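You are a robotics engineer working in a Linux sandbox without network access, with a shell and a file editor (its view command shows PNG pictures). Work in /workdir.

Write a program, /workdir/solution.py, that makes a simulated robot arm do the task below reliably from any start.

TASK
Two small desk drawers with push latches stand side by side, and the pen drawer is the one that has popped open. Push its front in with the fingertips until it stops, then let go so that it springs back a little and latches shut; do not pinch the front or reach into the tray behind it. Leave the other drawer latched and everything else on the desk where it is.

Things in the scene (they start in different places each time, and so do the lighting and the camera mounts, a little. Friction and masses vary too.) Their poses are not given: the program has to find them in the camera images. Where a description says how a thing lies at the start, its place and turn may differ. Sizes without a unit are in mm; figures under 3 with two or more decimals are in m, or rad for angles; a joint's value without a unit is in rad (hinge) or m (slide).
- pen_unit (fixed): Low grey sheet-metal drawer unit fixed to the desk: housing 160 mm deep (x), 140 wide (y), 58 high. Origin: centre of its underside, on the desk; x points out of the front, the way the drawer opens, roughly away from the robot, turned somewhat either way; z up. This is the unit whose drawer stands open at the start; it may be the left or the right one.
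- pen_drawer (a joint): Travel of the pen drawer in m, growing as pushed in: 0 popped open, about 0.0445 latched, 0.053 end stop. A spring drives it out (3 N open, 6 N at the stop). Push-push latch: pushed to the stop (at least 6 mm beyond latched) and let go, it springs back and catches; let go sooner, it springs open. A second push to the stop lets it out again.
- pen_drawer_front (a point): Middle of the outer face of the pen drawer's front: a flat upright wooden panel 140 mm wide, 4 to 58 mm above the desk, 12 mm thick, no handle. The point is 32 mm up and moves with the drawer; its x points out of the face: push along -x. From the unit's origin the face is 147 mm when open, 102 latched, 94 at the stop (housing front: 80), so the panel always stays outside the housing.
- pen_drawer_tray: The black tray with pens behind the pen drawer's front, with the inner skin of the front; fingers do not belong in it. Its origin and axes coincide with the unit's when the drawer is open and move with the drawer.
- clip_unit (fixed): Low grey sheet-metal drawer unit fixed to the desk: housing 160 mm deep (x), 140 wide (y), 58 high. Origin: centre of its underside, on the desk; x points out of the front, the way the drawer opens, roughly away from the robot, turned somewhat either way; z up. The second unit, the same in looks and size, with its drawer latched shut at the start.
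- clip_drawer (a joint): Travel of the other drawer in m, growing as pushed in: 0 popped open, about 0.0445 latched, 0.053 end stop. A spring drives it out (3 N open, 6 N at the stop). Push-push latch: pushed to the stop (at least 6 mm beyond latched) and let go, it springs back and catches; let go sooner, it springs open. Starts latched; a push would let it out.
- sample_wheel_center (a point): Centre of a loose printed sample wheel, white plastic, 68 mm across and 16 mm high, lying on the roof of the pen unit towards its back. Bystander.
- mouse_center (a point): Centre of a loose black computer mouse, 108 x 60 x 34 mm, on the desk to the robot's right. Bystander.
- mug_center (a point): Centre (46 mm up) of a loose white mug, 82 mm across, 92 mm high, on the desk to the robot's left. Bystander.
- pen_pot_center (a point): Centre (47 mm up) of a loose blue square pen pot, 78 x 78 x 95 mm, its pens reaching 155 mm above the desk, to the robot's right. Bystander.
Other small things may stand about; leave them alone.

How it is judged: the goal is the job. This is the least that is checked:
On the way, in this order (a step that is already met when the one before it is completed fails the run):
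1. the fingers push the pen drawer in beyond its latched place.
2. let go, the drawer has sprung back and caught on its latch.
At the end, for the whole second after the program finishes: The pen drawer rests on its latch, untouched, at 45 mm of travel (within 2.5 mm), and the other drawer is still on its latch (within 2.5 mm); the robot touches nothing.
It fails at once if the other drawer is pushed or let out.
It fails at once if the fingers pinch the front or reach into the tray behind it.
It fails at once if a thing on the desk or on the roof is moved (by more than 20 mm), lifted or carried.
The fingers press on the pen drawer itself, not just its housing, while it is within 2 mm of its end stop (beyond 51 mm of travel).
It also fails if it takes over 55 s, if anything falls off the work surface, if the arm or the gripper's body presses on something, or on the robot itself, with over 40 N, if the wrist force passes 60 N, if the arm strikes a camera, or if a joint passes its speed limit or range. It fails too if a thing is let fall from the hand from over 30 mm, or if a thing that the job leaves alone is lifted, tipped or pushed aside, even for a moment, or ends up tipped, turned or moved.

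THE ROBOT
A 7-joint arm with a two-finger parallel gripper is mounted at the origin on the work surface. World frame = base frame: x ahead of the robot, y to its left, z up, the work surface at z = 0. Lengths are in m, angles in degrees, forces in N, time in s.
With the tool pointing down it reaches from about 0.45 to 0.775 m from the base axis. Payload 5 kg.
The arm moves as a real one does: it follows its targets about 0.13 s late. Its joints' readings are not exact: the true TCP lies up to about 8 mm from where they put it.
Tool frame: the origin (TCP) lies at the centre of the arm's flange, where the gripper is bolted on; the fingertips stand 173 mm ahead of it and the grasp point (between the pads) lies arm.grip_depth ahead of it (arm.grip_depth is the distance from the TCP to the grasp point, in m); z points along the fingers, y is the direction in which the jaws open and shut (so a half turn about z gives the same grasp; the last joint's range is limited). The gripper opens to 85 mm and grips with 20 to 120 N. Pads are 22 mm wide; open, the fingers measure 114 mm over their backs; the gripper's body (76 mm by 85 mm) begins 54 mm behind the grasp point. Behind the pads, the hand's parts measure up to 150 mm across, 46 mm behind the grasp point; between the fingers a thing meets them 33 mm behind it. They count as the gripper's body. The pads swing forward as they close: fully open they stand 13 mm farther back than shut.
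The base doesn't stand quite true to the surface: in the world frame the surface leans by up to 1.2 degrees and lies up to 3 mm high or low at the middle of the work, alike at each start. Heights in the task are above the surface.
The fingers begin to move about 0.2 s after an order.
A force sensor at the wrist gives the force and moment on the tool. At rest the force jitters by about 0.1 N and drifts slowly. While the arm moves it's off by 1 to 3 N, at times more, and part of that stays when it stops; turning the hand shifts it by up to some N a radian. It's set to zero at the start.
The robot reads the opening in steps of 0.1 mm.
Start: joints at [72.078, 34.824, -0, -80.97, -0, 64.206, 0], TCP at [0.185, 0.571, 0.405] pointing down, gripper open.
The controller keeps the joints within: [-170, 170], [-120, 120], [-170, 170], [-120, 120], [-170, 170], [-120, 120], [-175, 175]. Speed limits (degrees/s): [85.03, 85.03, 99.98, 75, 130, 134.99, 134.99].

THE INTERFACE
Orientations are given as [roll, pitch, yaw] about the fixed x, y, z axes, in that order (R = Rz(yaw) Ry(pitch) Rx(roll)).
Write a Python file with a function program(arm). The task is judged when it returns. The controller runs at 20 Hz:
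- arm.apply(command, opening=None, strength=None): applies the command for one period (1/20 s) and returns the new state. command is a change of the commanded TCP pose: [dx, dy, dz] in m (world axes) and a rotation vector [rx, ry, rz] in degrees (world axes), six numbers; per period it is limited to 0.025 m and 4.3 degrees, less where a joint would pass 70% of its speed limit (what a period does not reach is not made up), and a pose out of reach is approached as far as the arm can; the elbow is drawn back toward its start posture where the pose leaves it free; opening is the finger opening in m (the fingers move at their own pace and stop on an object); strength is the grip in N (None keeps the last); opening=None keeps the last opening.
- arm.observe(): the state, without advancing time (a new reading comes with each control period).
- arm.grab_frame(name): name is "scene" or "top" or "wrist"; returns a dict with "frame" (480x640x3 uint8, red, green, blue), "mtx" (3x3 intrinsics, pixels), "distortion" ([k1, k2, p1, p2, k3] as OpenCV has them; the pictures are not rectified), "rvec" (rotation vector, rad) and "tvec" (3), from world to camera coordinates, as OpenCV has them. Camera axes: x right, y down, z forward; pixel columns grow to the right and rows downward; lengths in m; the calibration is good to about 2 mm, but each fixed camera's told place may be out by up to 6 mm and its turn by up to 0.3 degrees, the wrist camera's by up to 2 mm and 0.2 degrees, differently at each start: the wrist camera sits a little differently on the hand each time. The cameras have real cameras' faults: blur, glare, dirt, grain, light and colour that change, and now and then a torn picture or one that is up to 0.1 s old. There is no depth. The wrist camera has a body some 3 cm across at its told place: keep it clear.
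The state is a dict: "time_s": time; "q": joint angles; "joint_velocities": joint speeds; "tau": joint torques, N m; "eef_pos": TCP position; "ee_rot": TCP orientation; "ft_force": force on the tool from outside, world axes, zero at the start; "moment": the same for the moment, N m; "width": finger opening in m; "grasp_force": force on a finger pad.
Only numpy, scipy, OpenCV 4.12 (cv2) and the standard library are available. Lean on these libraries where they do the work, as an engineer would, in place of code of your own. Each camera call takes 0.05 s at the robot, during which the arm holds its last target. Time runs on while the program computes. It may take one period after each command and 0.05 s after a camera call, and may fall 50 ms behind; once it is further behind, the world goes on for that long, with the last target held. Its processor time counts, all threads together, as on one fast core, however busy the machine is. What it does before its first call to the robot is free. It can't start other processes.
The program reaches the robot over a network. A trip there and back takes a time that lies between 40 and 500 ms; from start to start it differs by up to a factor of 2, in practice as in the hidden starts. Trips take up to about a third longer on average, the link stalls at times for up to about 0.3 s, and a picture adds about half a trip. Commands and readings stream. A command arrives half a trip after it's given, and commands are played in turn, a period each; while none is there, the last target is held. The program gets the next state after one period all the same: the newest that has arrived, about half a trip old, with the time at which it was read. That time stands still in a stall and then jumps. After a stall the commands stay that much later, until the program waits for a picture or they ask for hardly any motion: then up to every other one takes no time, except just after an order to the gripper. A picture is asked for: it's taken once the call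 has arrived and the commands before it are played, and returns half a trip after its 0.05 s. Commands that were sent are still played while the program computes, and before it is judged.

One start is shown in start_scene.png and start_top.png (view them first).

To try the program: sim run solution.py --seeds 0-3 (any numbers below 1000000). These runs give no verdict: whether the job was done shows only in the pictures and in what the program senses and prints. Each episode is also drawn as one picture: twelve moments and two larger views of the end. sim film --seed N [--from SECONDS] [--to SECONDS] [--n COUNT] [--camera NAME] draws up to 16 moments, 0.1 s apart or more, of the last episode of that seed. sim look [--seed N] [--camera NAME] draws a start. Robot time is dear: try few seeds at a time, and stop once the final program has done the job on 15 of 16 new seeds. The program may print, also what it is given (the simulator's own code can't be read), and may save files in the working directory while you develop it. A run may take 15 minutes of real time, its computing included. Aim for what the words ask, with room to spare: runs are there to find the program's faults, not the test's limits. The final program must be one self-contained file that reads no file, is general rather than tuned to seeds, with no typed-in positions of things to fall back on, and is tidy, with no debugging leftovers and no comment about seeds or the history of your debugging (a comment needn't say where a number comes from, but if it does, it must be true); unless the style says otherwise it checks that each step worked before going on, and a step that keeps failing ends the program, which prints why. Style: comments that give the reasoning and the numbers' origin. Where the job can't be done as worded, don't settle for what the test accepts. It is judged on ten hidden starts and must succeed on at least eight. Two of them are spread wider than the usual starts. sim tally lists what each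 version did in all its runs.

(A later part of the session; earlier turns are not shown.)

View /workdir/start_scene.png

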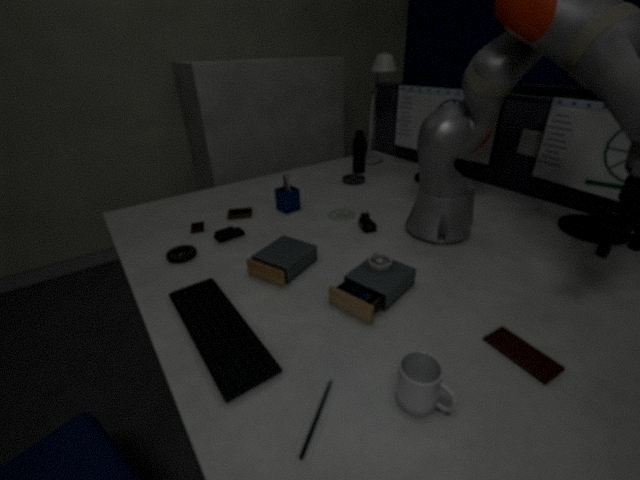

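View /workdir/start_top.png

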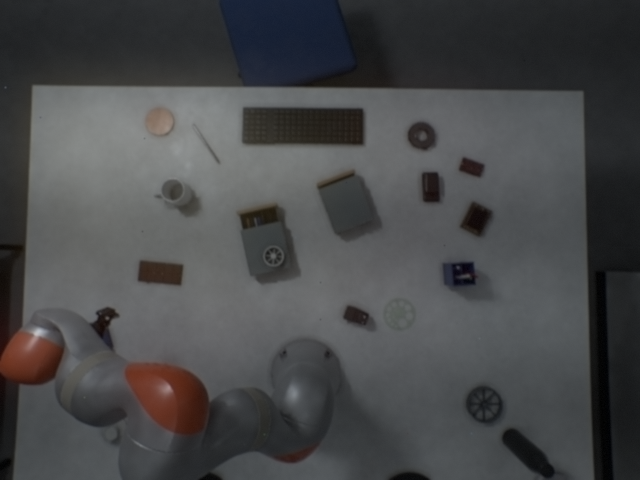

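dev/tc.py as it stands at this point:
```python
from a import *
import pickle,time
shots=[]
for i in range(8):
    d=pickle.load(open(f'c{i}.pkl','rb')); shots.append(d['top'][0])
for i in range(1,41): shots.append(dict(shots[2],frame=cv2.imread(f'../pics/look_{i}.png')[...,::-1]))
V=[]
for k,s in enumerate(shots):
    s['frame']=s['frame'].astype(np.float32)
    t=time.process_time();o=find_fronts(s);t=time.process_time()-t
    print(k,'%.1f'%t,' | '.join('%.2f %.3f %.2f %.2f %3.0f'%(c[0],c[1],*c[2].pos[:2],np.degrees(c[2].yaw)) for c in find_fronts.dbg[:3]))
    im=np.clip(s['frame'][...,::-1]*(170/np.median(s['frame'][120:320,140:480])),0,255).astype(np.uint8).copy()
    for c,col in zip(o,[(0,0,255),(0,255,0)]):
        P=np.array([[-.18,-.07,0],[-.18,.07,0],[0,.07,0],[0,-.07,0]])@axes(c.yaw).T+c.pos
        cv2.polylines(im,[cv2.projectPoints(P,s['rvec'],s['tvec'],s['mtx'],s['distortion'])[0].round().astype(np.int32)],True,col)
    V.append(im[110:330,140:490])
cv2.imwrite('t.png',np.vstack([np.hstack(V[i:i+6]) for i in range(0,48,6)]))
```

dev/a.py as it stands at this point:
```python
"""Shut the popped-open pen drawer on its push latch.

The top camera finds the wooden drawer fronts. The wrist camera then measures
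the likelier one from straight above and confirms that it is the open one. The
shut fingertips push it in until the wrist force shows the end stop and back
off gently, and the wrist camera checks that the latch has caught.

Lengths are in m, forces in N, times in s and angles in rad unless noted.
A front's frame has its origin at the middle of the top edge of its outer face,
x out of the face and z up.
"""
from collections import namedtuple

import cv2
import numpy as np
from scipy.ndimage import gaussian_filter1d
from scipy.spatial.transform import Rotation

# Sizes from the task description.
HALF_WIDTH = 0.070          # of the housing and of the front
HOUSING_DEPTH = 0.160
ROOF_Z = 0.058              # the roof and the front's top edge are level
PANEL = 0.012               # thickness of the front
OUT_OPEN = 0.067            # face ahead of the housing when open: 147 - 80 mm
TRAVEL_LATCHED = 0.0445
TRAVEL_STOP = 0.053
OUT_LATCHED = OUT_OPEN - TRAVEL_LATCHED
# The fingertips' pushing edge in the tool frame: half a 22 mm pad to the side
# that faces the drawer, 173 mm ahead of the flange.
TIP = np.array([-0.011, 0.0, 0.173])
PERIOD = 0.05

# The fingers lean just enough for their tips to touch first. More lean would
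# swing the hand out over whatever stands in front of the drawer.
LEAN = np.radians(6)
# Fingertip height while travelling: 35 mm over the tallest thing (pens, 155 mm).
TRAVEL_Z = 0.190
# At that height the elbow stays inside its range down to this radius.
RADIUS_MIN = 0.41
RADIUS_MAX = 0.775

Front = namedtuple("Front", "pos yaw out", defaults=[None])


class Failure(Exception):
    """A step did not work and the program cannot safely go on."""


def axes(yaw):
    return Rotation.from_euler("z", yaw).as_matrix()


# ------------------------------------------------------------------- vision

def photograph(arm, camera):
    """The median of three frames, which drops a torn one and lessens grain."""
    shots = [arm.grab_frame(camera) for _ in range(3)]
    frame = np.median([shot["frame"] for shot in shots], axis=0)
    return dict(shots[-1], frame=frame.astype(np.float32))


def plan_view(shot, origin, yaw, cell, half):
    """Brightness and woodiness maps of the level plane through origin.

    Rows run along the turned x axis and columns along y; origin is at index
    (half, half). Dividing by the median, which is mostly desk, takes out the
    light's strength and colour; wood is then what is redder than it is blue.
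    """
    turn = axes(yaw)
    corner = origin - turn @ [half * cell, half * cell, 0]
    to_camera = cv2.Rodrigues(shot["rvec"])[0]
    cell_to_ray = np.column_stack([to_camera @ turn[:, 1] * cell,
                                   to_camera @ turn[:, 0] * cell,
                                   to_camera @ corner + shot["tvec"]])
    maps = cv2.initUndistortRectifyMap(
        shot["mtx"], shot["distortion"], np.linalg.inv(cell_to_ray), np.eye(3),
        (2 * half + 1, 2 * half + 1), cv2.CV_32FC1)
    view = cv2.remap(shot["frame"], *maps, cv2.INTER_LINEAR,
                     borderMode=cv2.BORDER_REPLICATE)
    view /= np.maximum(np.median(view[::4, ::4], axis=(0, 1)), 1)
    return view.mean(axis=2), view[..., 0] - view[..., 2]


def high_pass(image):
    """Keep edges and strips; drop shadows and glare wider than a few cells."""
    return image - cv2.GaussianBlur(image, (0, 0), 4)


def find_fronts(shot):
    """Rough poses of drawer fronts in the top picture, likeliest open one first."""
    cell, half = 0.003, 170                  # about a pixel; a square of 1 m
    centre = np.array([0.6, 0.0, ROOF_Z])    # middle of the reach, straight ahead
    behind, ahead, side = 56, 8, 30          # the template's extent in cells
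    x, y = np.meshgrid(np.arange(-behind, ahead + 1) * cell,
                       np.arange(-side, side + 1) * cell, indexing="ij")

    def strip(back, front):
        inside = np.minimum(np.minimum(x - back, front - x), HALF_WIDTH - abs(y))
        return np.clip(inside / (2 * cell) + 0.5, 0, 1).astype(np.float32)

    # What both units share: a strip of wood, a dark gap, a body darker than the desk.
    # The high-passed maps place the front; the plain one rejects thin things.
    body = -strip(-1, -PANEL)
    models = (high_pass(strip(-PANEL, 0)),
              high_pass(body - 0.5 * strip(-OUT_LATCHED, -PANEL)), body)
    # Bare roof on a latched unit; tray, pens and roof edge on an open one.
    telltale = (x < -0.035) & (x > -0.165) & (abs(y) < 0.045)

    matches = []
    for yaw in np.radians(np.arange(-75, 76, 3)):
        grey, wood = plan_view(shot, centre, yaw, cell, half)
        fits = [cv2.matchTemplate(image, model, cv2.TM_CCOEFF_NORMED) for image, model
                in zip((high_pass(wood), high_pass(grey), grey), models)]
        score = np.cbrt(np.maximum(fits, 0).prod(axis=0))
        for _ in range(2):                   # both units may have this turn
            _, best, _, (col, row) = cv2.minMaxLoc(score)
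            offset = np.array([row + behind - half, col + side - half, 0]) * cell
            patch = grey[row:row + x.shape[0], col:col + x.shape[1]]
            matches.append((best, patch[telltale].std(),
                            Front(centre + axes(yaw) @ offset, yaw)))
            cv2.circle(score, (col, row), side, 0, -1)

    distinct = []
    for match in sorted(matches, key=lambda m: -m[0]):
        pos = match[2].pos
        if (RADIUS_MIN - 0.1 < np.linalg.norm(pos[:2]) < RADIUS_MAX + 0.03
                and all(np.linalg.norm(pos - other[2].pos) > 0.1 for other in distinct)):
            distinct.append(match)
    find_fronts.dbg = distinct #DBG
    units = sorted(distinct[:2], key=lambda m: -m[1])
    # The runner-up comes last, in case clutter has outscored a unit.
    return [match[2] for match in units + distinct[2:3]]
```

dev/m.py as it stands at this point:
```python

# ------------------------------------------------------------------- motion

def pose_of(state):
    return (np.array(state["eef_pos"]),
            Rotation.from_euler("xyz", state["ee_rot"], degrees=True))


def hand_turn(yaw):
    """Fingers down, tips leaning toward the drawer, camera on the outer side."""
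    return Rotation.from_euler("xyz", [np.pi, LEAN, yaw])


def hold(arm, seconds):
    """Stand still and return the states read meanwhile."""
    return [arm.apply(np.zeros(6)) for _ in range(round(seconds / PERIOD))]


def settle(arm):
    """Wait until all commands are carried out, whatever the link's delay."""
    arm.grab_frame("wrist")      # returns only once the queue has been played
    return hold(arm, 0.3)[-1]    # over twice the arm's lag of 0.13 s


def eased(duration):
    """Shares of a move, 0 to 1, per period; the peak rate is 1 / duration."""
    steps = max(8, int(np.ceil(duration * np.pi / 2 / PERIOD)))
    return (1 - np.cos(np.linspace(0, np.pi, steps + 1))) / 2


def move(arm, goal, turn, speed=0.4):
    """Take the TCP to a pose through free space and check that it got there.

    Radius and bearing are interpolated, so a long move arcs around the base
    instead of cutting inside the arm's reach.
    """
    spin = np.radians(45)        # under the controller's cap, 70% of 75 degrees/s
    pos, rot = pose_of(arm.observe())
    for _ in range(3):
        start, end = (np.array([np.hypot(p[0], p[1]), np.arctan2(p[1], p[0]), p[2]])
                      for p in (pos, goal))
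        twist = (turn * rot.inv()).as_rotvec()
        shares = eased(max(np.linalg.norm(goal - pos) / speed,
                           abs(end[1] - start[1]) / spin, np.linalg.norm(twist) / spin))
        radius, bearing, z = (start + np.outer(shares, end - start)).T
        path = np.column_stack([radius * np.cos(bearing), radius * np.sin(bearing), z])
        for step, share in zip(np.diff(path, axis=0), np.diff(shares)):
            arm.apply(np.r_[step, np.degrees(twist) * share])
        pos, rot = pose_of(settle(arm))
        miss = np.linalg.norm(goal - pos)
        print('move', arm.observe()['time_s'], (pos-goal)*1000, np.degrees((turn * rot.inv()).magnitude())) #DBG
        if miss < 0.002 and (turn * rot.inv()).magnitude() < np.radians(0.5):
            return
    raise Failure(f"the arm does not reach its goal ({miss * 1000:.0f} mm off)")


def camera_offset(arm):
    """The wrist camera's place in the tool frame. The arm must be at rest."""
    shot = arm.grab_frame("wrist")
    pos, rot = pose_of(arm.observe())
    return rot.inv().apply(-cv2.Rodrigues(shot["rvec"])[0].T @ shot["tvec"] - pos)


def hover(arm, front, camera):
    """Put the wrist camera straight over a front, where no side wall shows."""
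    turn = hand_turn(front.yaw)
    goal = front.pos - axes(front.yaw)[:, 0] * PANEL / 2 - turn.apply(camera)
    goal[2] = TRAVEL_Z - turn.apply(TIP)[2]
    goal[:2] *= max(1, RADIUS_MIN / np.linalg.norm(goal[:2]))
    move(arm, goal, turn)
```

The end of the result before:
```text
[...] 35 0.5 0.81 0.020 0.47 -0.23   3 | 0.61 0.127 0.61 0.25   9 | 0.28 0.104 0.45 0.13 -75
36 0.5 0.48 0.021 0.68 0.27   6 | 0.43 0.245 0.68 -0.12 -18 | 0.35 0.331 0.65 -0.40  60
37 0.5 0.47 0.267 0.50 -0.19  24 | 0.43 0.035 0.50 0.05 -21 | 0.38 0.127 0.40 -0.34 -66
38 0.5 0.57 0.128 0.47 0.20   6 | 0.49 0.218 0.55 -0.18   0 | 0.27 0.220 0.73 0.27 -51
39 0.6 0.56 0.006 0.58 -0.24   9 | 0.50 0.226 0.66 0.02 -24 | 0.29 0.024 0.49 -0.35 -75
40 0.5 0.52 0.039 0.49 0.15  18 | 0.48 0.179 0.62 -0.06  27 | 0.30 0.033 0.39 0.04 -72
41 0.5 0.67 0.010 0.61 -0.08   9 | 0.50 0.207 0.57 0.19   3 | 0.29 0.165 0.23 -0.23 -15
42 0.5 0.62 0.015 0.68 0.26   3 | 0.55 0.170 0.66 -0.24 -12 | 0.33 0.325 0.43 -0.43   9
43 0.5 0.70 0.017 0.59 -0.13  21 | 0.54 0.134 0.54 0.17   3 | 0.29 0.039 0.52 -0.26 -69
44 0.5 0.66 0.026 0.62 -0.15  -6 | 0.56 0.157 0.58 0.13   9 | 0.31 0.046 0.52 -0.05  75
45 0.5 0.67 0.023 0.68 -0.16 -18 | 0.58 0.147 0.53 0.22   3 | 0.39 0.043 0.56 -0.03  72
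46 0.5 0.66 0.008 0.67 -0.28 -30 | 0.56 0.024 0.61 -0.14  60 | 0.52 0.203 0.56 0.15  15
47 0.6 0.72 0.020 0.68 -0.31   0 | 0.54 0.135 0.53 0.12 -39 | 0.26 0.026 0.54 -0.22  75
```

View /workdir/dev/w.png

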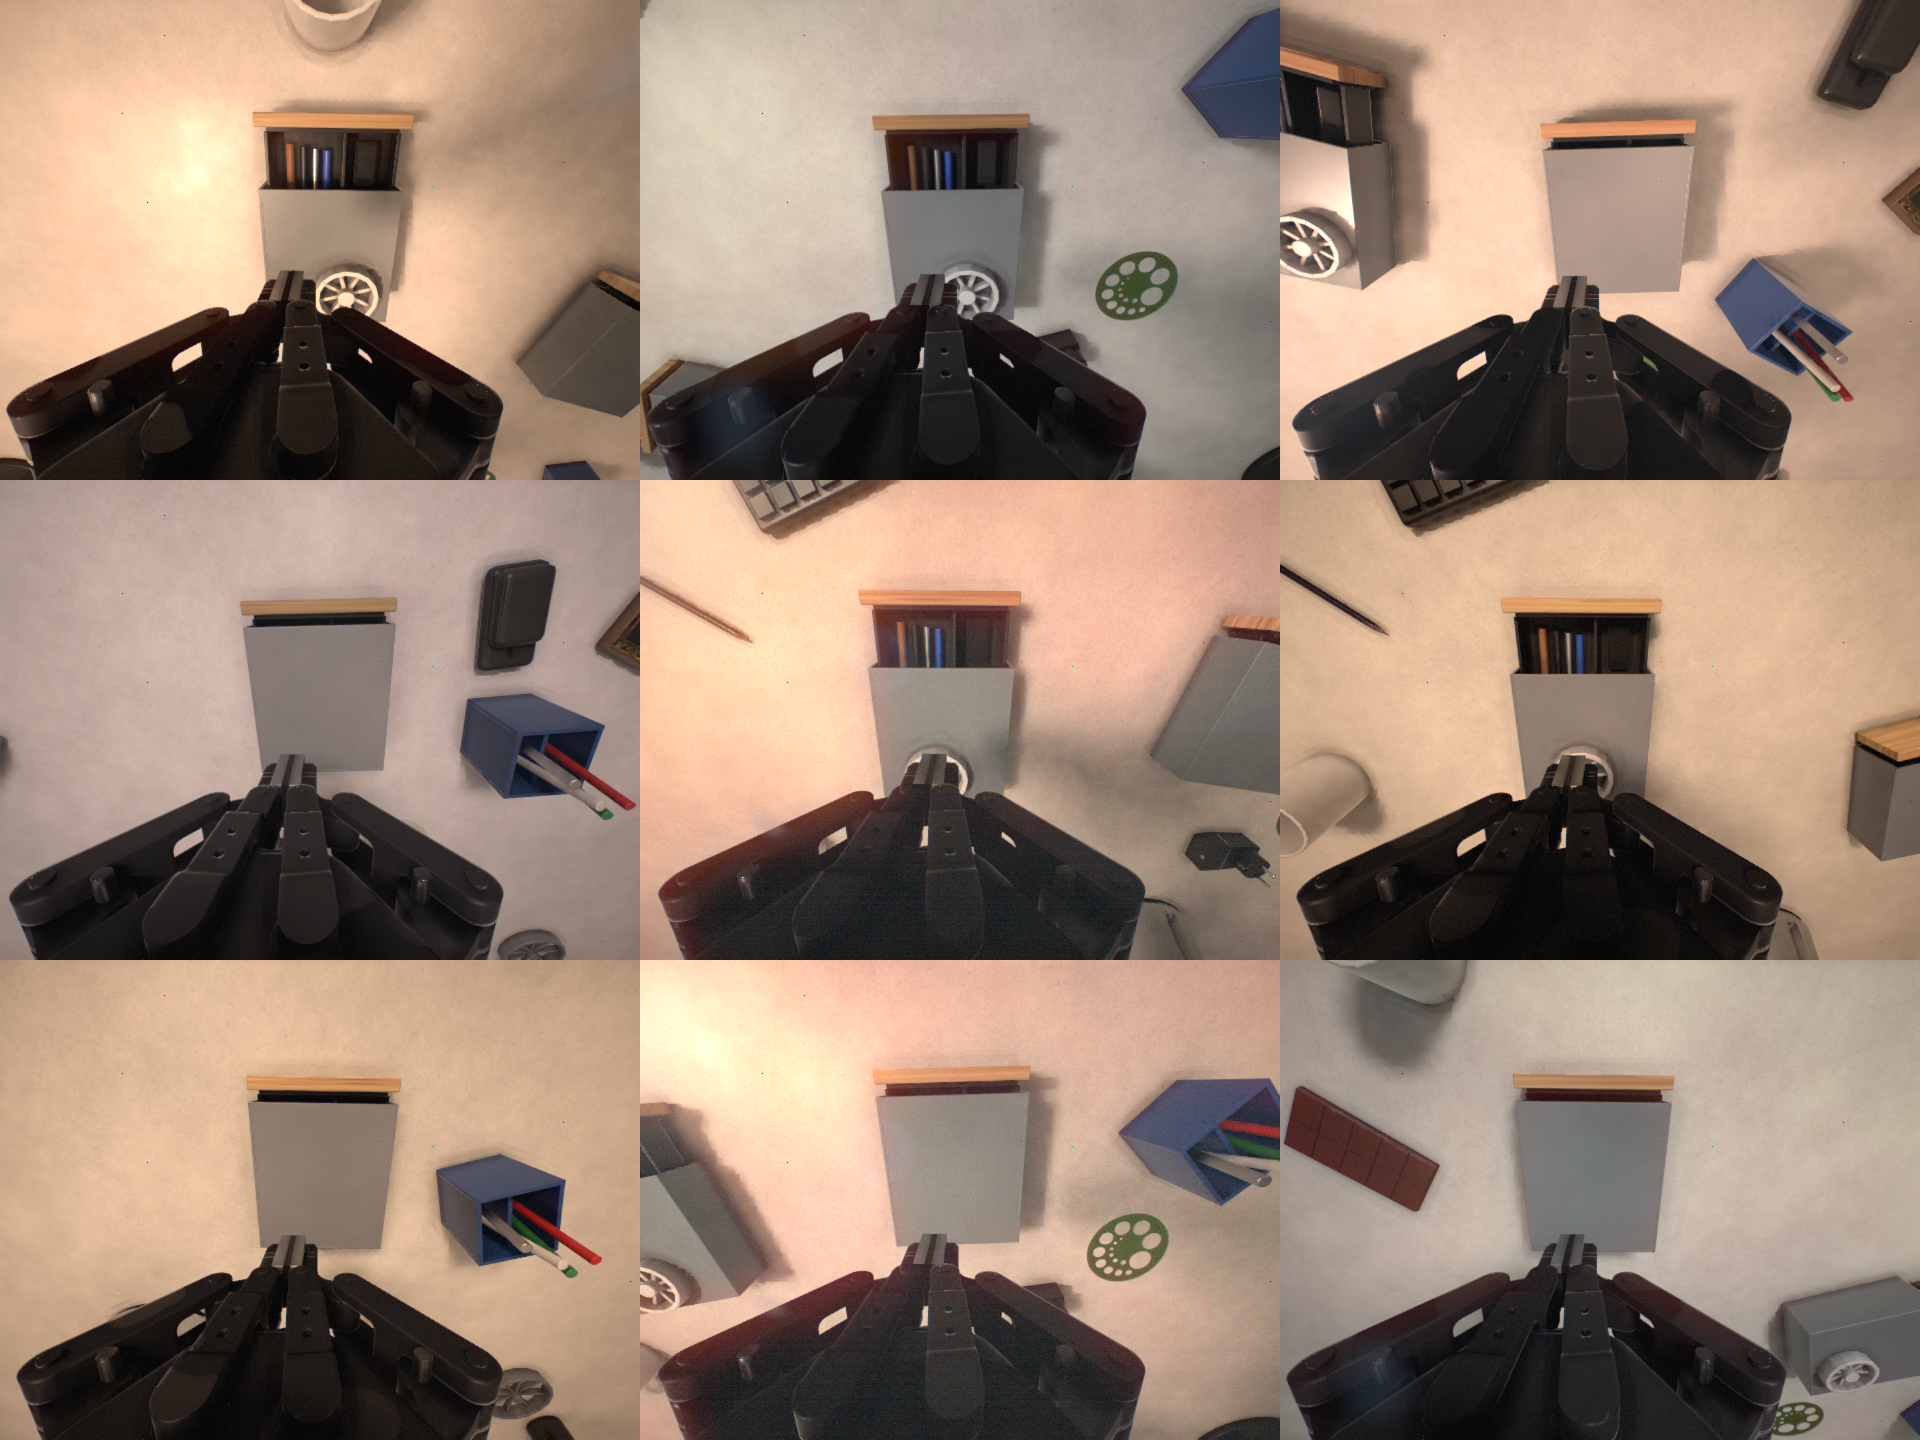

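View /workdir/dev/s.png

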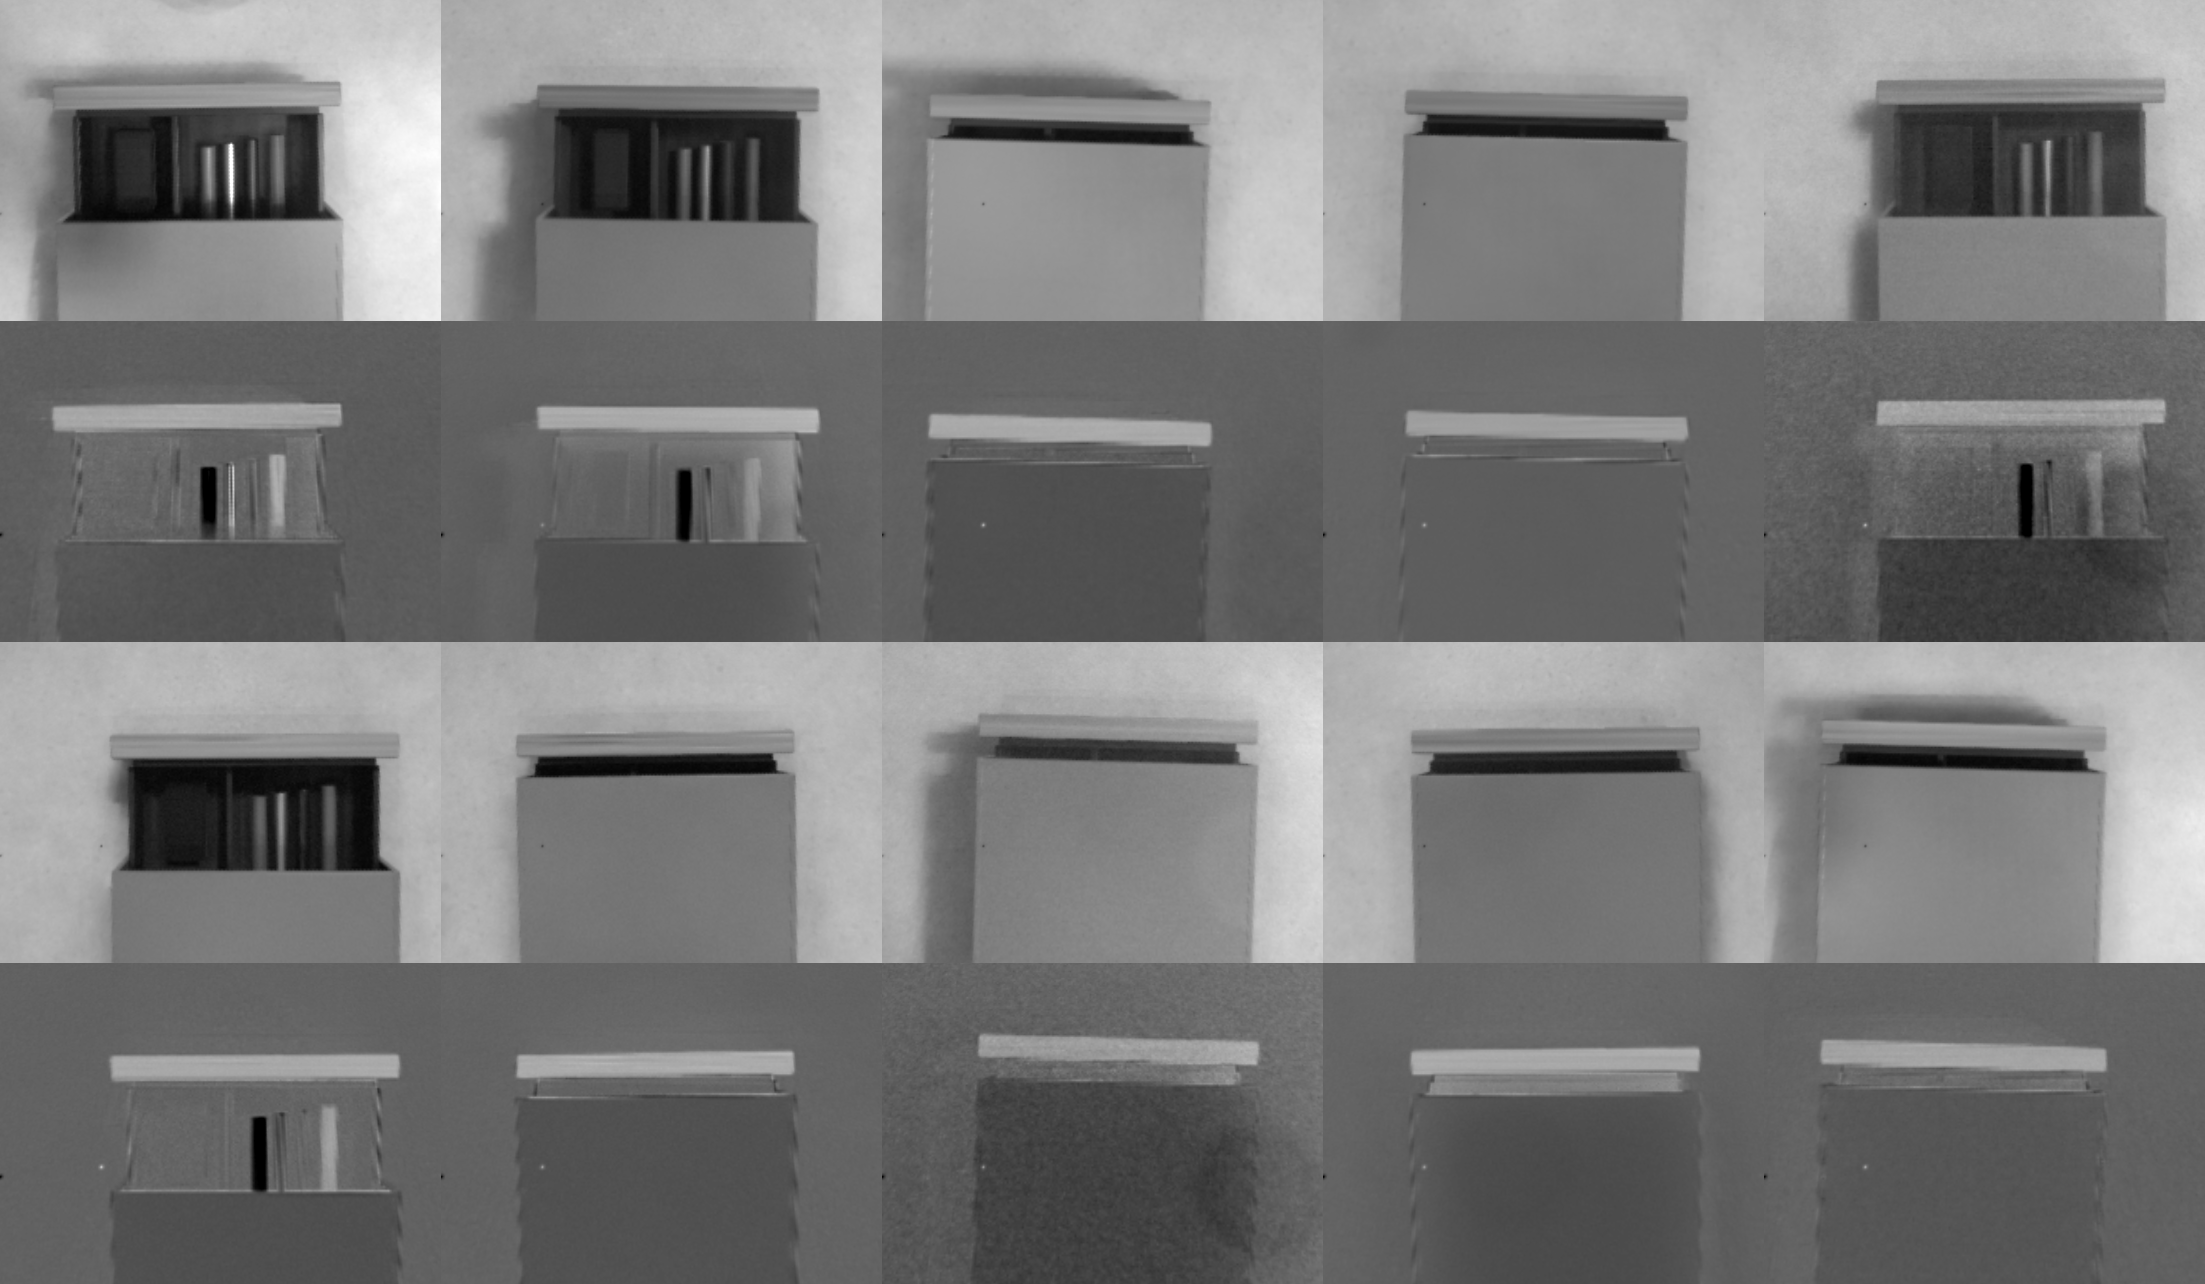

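```bash
cd /workdir/dev; python3 - <<'E'
s=open('a.py').read()
i=s.index('def find_fronts')
s=s[:i]+'''def model_grid(cell, behind, ahead, side):
    """Coordinates, in a front's frame, of a template's cells."""
    return np.meshgrid(np.arange(-behind, ahead + 1) * cell,
                       np.arange(-side, side + 1) * cell, indexing="ij")


def strip(x, y, back, front):
    """A strip as wide as a unit, its edges blurred over two cells."""
    inside = np.minimum(np.minimum(x - back, front - x), HALF_WIDTH - abs(y))
    return np.clip(inside / (x[2, 0] - x[0, 0]) + 0.5, 0, 1).astype(np.float32)


def match(image, model):
    return np.maximum(cv2.matchTemplate(image, model, cv2.TM_CCOEFF_NORMED), 0)


def find_fronts(shot):
    """Rough poses of drawer fronts in the top picture, likeliest open one first."""
    cell, half = 0.003, 200                  # about a pixel; a square of 1.2 m
    centre = np.array([0.5, 0.0, ROOF_Z])    # covers the reach ahead of the robot
    behind, side = 56, 30
    x, y = model_grid(cell, behind, 8, side)
    # What both units share: a strip of wood, a dark gap, a body darker than the desk.
    wood_model = high_pass(strip(x, y, -PANEL, 0))
    body_model = -strip(x, y, -np.inf, -PANEL)
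    grey_model = high_pass(body_model - strip(x, y, -OUT_LATCHED, -PANEL))
    # Bare roof on a latched unit; tray, pens and roof edge on an open one.
    telltale = (x < -0.035) & (x > -0.165) & (abs(y) < 0.045)

    found = []
    for yaw in np.radians(np.arange(-75, 76, 3)):
        grey, wood = plan_view(shot, centre, yaw, cell, half)
        score = np.sqrt(match(high_pass(wood), wood_model)
                        * match(high_pass(grey), grey_model))
        # The dark body only rules out thin things such as pens. Given more say,
        # it would drag the match toward the unit's shadow.
        score *= np.minimum(match(grey, body_model) / 0.3, 1)
        for _ in range(2):                   # both units may have this turn
            _, best, _, (col, row) = cv2.minMaxLoc(score)
            cv2.circle(score, (col, row), side, 0, -1)
            pos = centre + axes(yaw) @ [row + behind - half, col + side - half, 0] * cell
            if np.linalg.norm(pos[:2]) < RADIUS_MAX + 0.03:
                patch = grey[row:row + x.shape[0], col:col + x.shape[1]]
                found.append(Match(best, patch[telltale].std(),
                                   pos - 0.1 * axes(yaw)[:, 0], Front(pos, yaw)))

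    distinct = []
    for new in sorted(found, key=lambda m: -m.score):
        if all(np.linalg.norm(new.body - old.body) > 2 * HALF_WIDTH for old in distinct):
            distinct.append(new)
    find_fronts.dbg = [(m.score,m.contrast,m.front) for m in distinct] #DBG
    units = sorted(distinct[:2], key=lambda m: -m.contrast)
    # The runner-up comes last, in case clutter has outscored a unit.
    return [m.front for m in units + distinct[2:3]]


def edge(profile, along, low, high):
    """Place and height of the sharpest rise of a profile between two bounds."""
    sigma = 2                                # cells; about a pixel
    rise = gaussian_filter1d(profile, sigma, order=1) * sigma * np.sqrt(2 * np.pi)
    best = np.argmax(np.where((along > low) & (along < high), rise, -np.inf))
    return along[best], rise[best]


def measure_front(shot, guess):
    """Pose and travel of the front under the wrist camera, or None if unclear."""
    # Find the strip of wood, up to 40 mm and 10 degrees from the guess.
    cell, half, behind, side = 0.001, 120, 20, 80
    x, y = model_grid(cell, behind, 10, side)
    model = strip(x, y, -PANEL, 0)
    fits = []
    for yaw in guess.yaw + np.radians(np.arange(-10, 10.1, 0.5)):
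        wood = plan_view(shot, guess.pos, yaw, cell, half)[1]
        _, score, _, (col, row) = cv2.minMaxLoc(match(wood, model))
        fits.append((score, yaw, row + behind - half, col + side - half))
    score, yaw, row, col = max(fits)
    origin = guess.pos + axes(yaw) @ [row, col, 0] * cell

    # Measure its edges in a squared-up view. Medians ignore the pens and dirt.
    cell, half = 0.0005, 190
    grey, wood = plan_view(shot, origin, yaw, cell, half)
    along = np.arange(-half, half + 1) * cell
    lengthwise = np.median(grey[:, abs(along) < 0.055], axis=1)
    crosswise = np.median(wood[abs(along + PANEL / 2) < 0.004], axis=0)
    # Both sides of the black tray show well whatever shadows lie on the desk.
    inner, inner_step = edge(lengthwise, along, -PANEL - 0.003, -PANEL + 0.004)
    roof, roof_step = edge(-lengthwise, along, -OUT_OPEN - 0.012, inner - 0.006)
    right, _ = edge(crosswise, along, -HALF_WIDTH - 0.012, -HALF_WIDTH + 0.012)
    left, _ = edge(-crosswise, along, HALF_WIDTH - 0.012, HALF_WIDTH + 0.012)

    # The known width gives the range, and so the height as the arm reckons it.
    scale = 2 * HALF_WIDTH / (left - right)
    eye = camera_place(shot)
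    seen = origin + axes(yaw) @ [inner, (left + right) / 2, 0]
    pos = eye + scale * (seen - eye) + PANEL * axes(yaw)[:, 0]
    print('meas %.2f %.2f %.2f'%(score,inner_step,roof_step),'inner %.1f'%(inner*1e3),(pos*1e3).round(1),np.degrees(yaw).round(1),'travel %.1f'%(1e3*(OUT_OPEN - PANEL - scale * (inner - roof)))) #DBG
    # The desk's lean and height and the arm's error come to less than 20 mm.
    if score < 0.45 or min(inner_step, roof_step) < 0.08 or abs(pos[2] - ROOF_Z) > 0.02:
        return None
    return Front(pos, yaw, OUT_OPEN - PANEL - scale * (inner - roof))

'''
s=s.replace('Front = namedtuple("Front", "pos yaw out", defaults=[None])','Front = namedtuple("Front", "pos yaw travel", defaults=[None])\nMatch = namedtuple("Match", "score contrast body front")').replace('HOUSING_DEPTH = 0.160\n','')
s=s.replace('def plan_view','''def camera_place(shot):
    return -cv2.Rodrigues(shot["rvec"])[0].T @ shot["tvec"]


def plan_view''').replace('''Dividing by the median, which is mostly desk, takes out the
    light's strength and colour; wood is then what is redder than it is blue.''','''Desk and roofs are grey, so dividing by the median takes out
    the light's strength and colour; wood is then what is more red than blue.''')
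open('a.py','w').write(s)
m=open('m.py').read()
m=m.replace('-cv2.Rodrigues(shot["rvec"])[0].T @ shot["tvec"] - pos','camera_place(shot) - pos')
open('m.py','w').write(m)
E
python3 tc.py
cat > tw.py <<'E'
from a import *
import glob,pickle
for n in sorted(glob.glob('w_*.pkl')):
    s,f=pickle.load(open(n,'rb'));measure_front(s,Front(*f))
E
python3 tw.py
```

```text
0 0.7 0.69 0.011 0.65 -0.15 -18 | 0.48 0.241 0.51 0.23   6 | 0.31 0.220 0.24 -0.21 -24
1 0.7 0.70 0.019 0.61 0.04 -21 | 0.55 0.195 0.52 -0.28   0 | 0.30 0.086 0.04 -0.14 -63
2 0.7 0.69 0.029 0.56 -0.19   9 | 0.37 0.057 0.57 0.10  -6 | 0.34 0.069 0.15 -0.02   0
3 0.7 0.73 0.048 0.61 0.26  15 | 0.54 0.169 0.57 -0.21  18 | 0.33 0.095 0.15 -0.01   3
4 0.7 0.65 0.018 0.58 -0.13  15 | 0.53 0.155 0.55 0.14   9 | 0.35 0.314 0.64 -0.35  72
5 0.7 0.67 0.015 0.59 -0.07   0 | 0.52 0.157 0.57 0.24  -9 | 0.17 0.081 0.09 -0.08 -48
6 0.7 0.70 0.013 0.61 0.01 -36 | 0.54 0.168 0.52 -0.30 -27 | 0.33 0.321 0.58 -0.54  60
7 0.7 0.65 0.009 0.56 0.32  30 | 0.51 0.181 0.54 -0.29 -42 | 0.23 0.232 0.25 -0.16 -24
8 0.7 0.56 0.027 0.64 -0.23  27 | 0.43 0.167 0.63 -0.01 -42 | 0.21 0.085 0.14 0.02   9
9 0.7 0.57 0.007 0.55 0.19  18 | 0.47 0.237 0.57 -0.24  -3 | 0.33 0.063 0.17 0.00   0
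10 0.7 0.69 0.024 0.56 0.01  39 | 0.54 0.162 0.57 0.18 -21 | 0.33 0.099 0.10 0.09  48
11 0.7 0.57 0.017 0.55 0.16   0 | 0.45 0.227 0.68 -0.22   3 | 0.20 0.060 0.16 0.05  48
12 0.7 0.64 0.010 0.55 -0.08 -12 | 0.51 0.179 0.59 0.19 -12 | 0.27 0.053 0.15 0.03   3
13 0.7 0.63 0.013 0.51 -0.15   9 | 0.53 0.148 0.63 0.22   9 | 0.22 0.309 0.55 -0.56  54
14 0.7 0.51 0.056 0.56 0.23  21 | 0.45 0.230 0.62 -0.10  -3 | 0.22 0.139 0.25 -0.22 -12
15 0.7 0.68 0.006 0.68 -0.18  12 | 0.50 0.161 0.54 0.22   3 | 0.31 0.299 0.65 -0.36  75
16 0.7 0.70 0.022 0.42 -0.27  -3 | 0.52 0.145 0.69 0.06 -18 | 0.32 0.268 0.58 -0.42  75
17 0.7 0.64 0.021 0.51 0.16 -18 | 0.44 0.223 0.54 -0.21 -18 | 0.30 0.053 0.16 0.03  -3
18 0.7 0.60 0.008 0.55 0.12   0 | 0.38 0.142 0.50 -0.26   0 | 0.22 0.103 0.09 0.06  42
19 0.7 0.51 0.008 0.65 -0.20  30 | 0.42 0.202 0.62 0.09  12 | 0.22 0.061 0.15 0.01   0
20 0.7 0.70 0.023 0.61 -0.19   9 | 0.49 0.157 0.60 0.13 -30 | 0.24 0.222 0.25 -0.21 -18
21 0.7 0.67 0.005 0.60 -0.24  -9 | 0.49 0.208 0.58 0.12  24 | 0.25 0.025 0.76 0.27 -63
22 0.7 0.59 0.021 0.57 0.18   3 | 0.46 0.176 0.58 -0.27  -3 | 0.22 0.316 0.55 -0.55  57
23 0.7 0.59 0.085 0.55 -0.22  15 | 0.58 0.054 0.53 0.14 -18 | 0.24 0.286 0.58 -0.54  57
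24 0.7 0.70 0.012 0.68 -0.08  24 | 0.52 0.126 0.54 0.38  42 | 0.33 0.046 0.16 -0.04   0
25 0.7 0.62 0.023 0.43 -0.26   3 | 0.47 0.203 0.60 -0.00  -6 | 0.41 0.379 0.61 -0.39  72
26 0.7 0.50 0.027 0.69 0.28  24 | 0.48 0.159 0.57 -0.21 -12 | 0.29 0.067 0.16 -0.08  -9
27 0.7 0.63 0.015 0.59 -0.21 -15 | 0.53 0.164 0.58 0.17  -6 | 0.34 0.282 0.65 -0.45  69
28 0.7 0.69 0.024 0.50 -0.32 -36 | 0.52 0.172 0.60 0.06  -9 | 0.30 0.334 0.64 -0.36  75
29 0.7 0.70 0.014 0.58 -0.20  -9 | 0.51 0.164 0.69 0.08 -15 | 0.28 0.335 0.62 -0.35  66
30 0.7 0.67 0.011 0.56 -0.25 -30 | 0.44 0.110 0.71 0.07 -21 | 0.20 0.308 0.57 -0.53  54
31 0.7 0.64 0.025 0.67 0.17 -18 | 0.41 0.104 0.65 -0.14 -18 | 0.33 0.177 0.62 -0.40  75
32 0.7 0.65 0.011 0.50 0.32  33 | 0.49 0.187 0.57 0.01  36 | 0.22 0.069 0.13 0.04  24
33 0.7 0.63 0.012 0.59 -0.06  33 | 0.42 0.187 0.72 0.12  -6 | 0.25 0.228 0.65 -0.43  60
34 0.7 0.72 0.023 0.61 -0.23  -3 | 0.48 0.186 0.58 0.39  45 | 0.34 0.228 0.28 -0.16 -18
35 0.7 0.75 0.021 0.47 -0.23   3 | 0.54 0.129 0.61 0.25   9 | 0.23 0.257 0.53 -0.52  57
36 0.7 0.62 0.021 0.68 0.27   6 | 0.47 0.238 0.67 -0.13 -18 | 0.36 0.323 0.65 -0.40  60
37 0.6 0.53 0.271 0.50 -0.19  24 | 0.45 0.048 0.75 0.28 -57 | 0.42 0.059 0.51 0.09 -21
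38 0.7 0.59 0.027 0.47 0.23   3 | 0.48 0.222 0.55 -0.18   0 | 0.36 0.135 0.23 -0.20 -18
39 0.7 0.68 0.006 0.57 -0.24   9 | 0.51 0.218 0.66 0.02 -24 | 0.30 0.094 0.14 -0.10 -42
40 0.7 0.50 0.024 0.48 0.18  18 | 0.42 0.183 0.62 -0.06  27 | 0.27 0.244 0.56 -0.41  75
41 0.7 0.70 0.010 0.60 -0.08   9 | 0.49 0.212 0.57 0.19   3 | 0.41 0.297 0.60 -0.43  69
42 0.6 0.66 0.015 0.68 0.27   3 | 0.54 0.175 0.66 -0.24 -12 | 0.28 0.263 0.27 -0.15 -24
43 0.6 0.70 0.019 0.59 -0.13  21 | 0.44 0.139 0.54 0.17   3 | 0.36 0.090 0.14 -0.04  -6
44 0.6 0.77 0.025 0.62 -0.15  -6 | 0.50 0.152 0.58 0.13   9 | 0.28 0.300 0.68 -0.38  75
45 0.7 0.62 0.024 0.68 -0.16 -18 | 0.49 0.152 0.53 0.22   3 | 0.23 0.303 0.57 -0.55  57
46 0.7 0.70 0.008 0.67 -0.27 -30 | 0.48 0.211 0.56 0.15  15 | 0.36 0.204 0.24 -0.21 -27
47 0.7 0.63 0.021 0.69 -0.31   0 | 0.48 0.139 0.53 0.12 -39 | 0.16 0.216 0.34 -0.46 -21
meas 0.95 0.51 0.62 inner -12.5 [540.6 383.3  66.2] 41.5 travel 0.3
meas 0.95 0.38 0.41 inner -11.5 [ 551.8 -284.3   59.9] -41.5 travel -0.1
meas 0.98 0.49 0.60 inner -12.0 [ 558.6 -207.9   59.9] 11.0 travel 44.6
meas 0.98 0.40 0.54 inner -12.0 [ 589.1 -225.9   58.9] -1.5 travel 44.5
meas 0.90 0.39 0.39 inner -11.5 [710.3  98.9  65.3] -21.5 travel -0.4
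meas 0.97 0.57 0.44 inner -12.0 [706.3 100.   65.3] -18.5 travel 0.6
meas 0.97 0.54 0.55 inner -12.0 [ 444.  -260.9   55.1] -1.0 travel 44.4
meas 0.92 0.41 0.38 inner -11.5 [ 542.1 -245.8   58. ] -31.5 travel 44.0
meas 0.90 0.49 0.44 inner -11.5 [559.2 325.7  66.2] 29.5 travel 44.3
meas 0.96 0.48 0.55 inner -12.5 [671.8 -76.4  63.5] 22.5 travel 44.2
```

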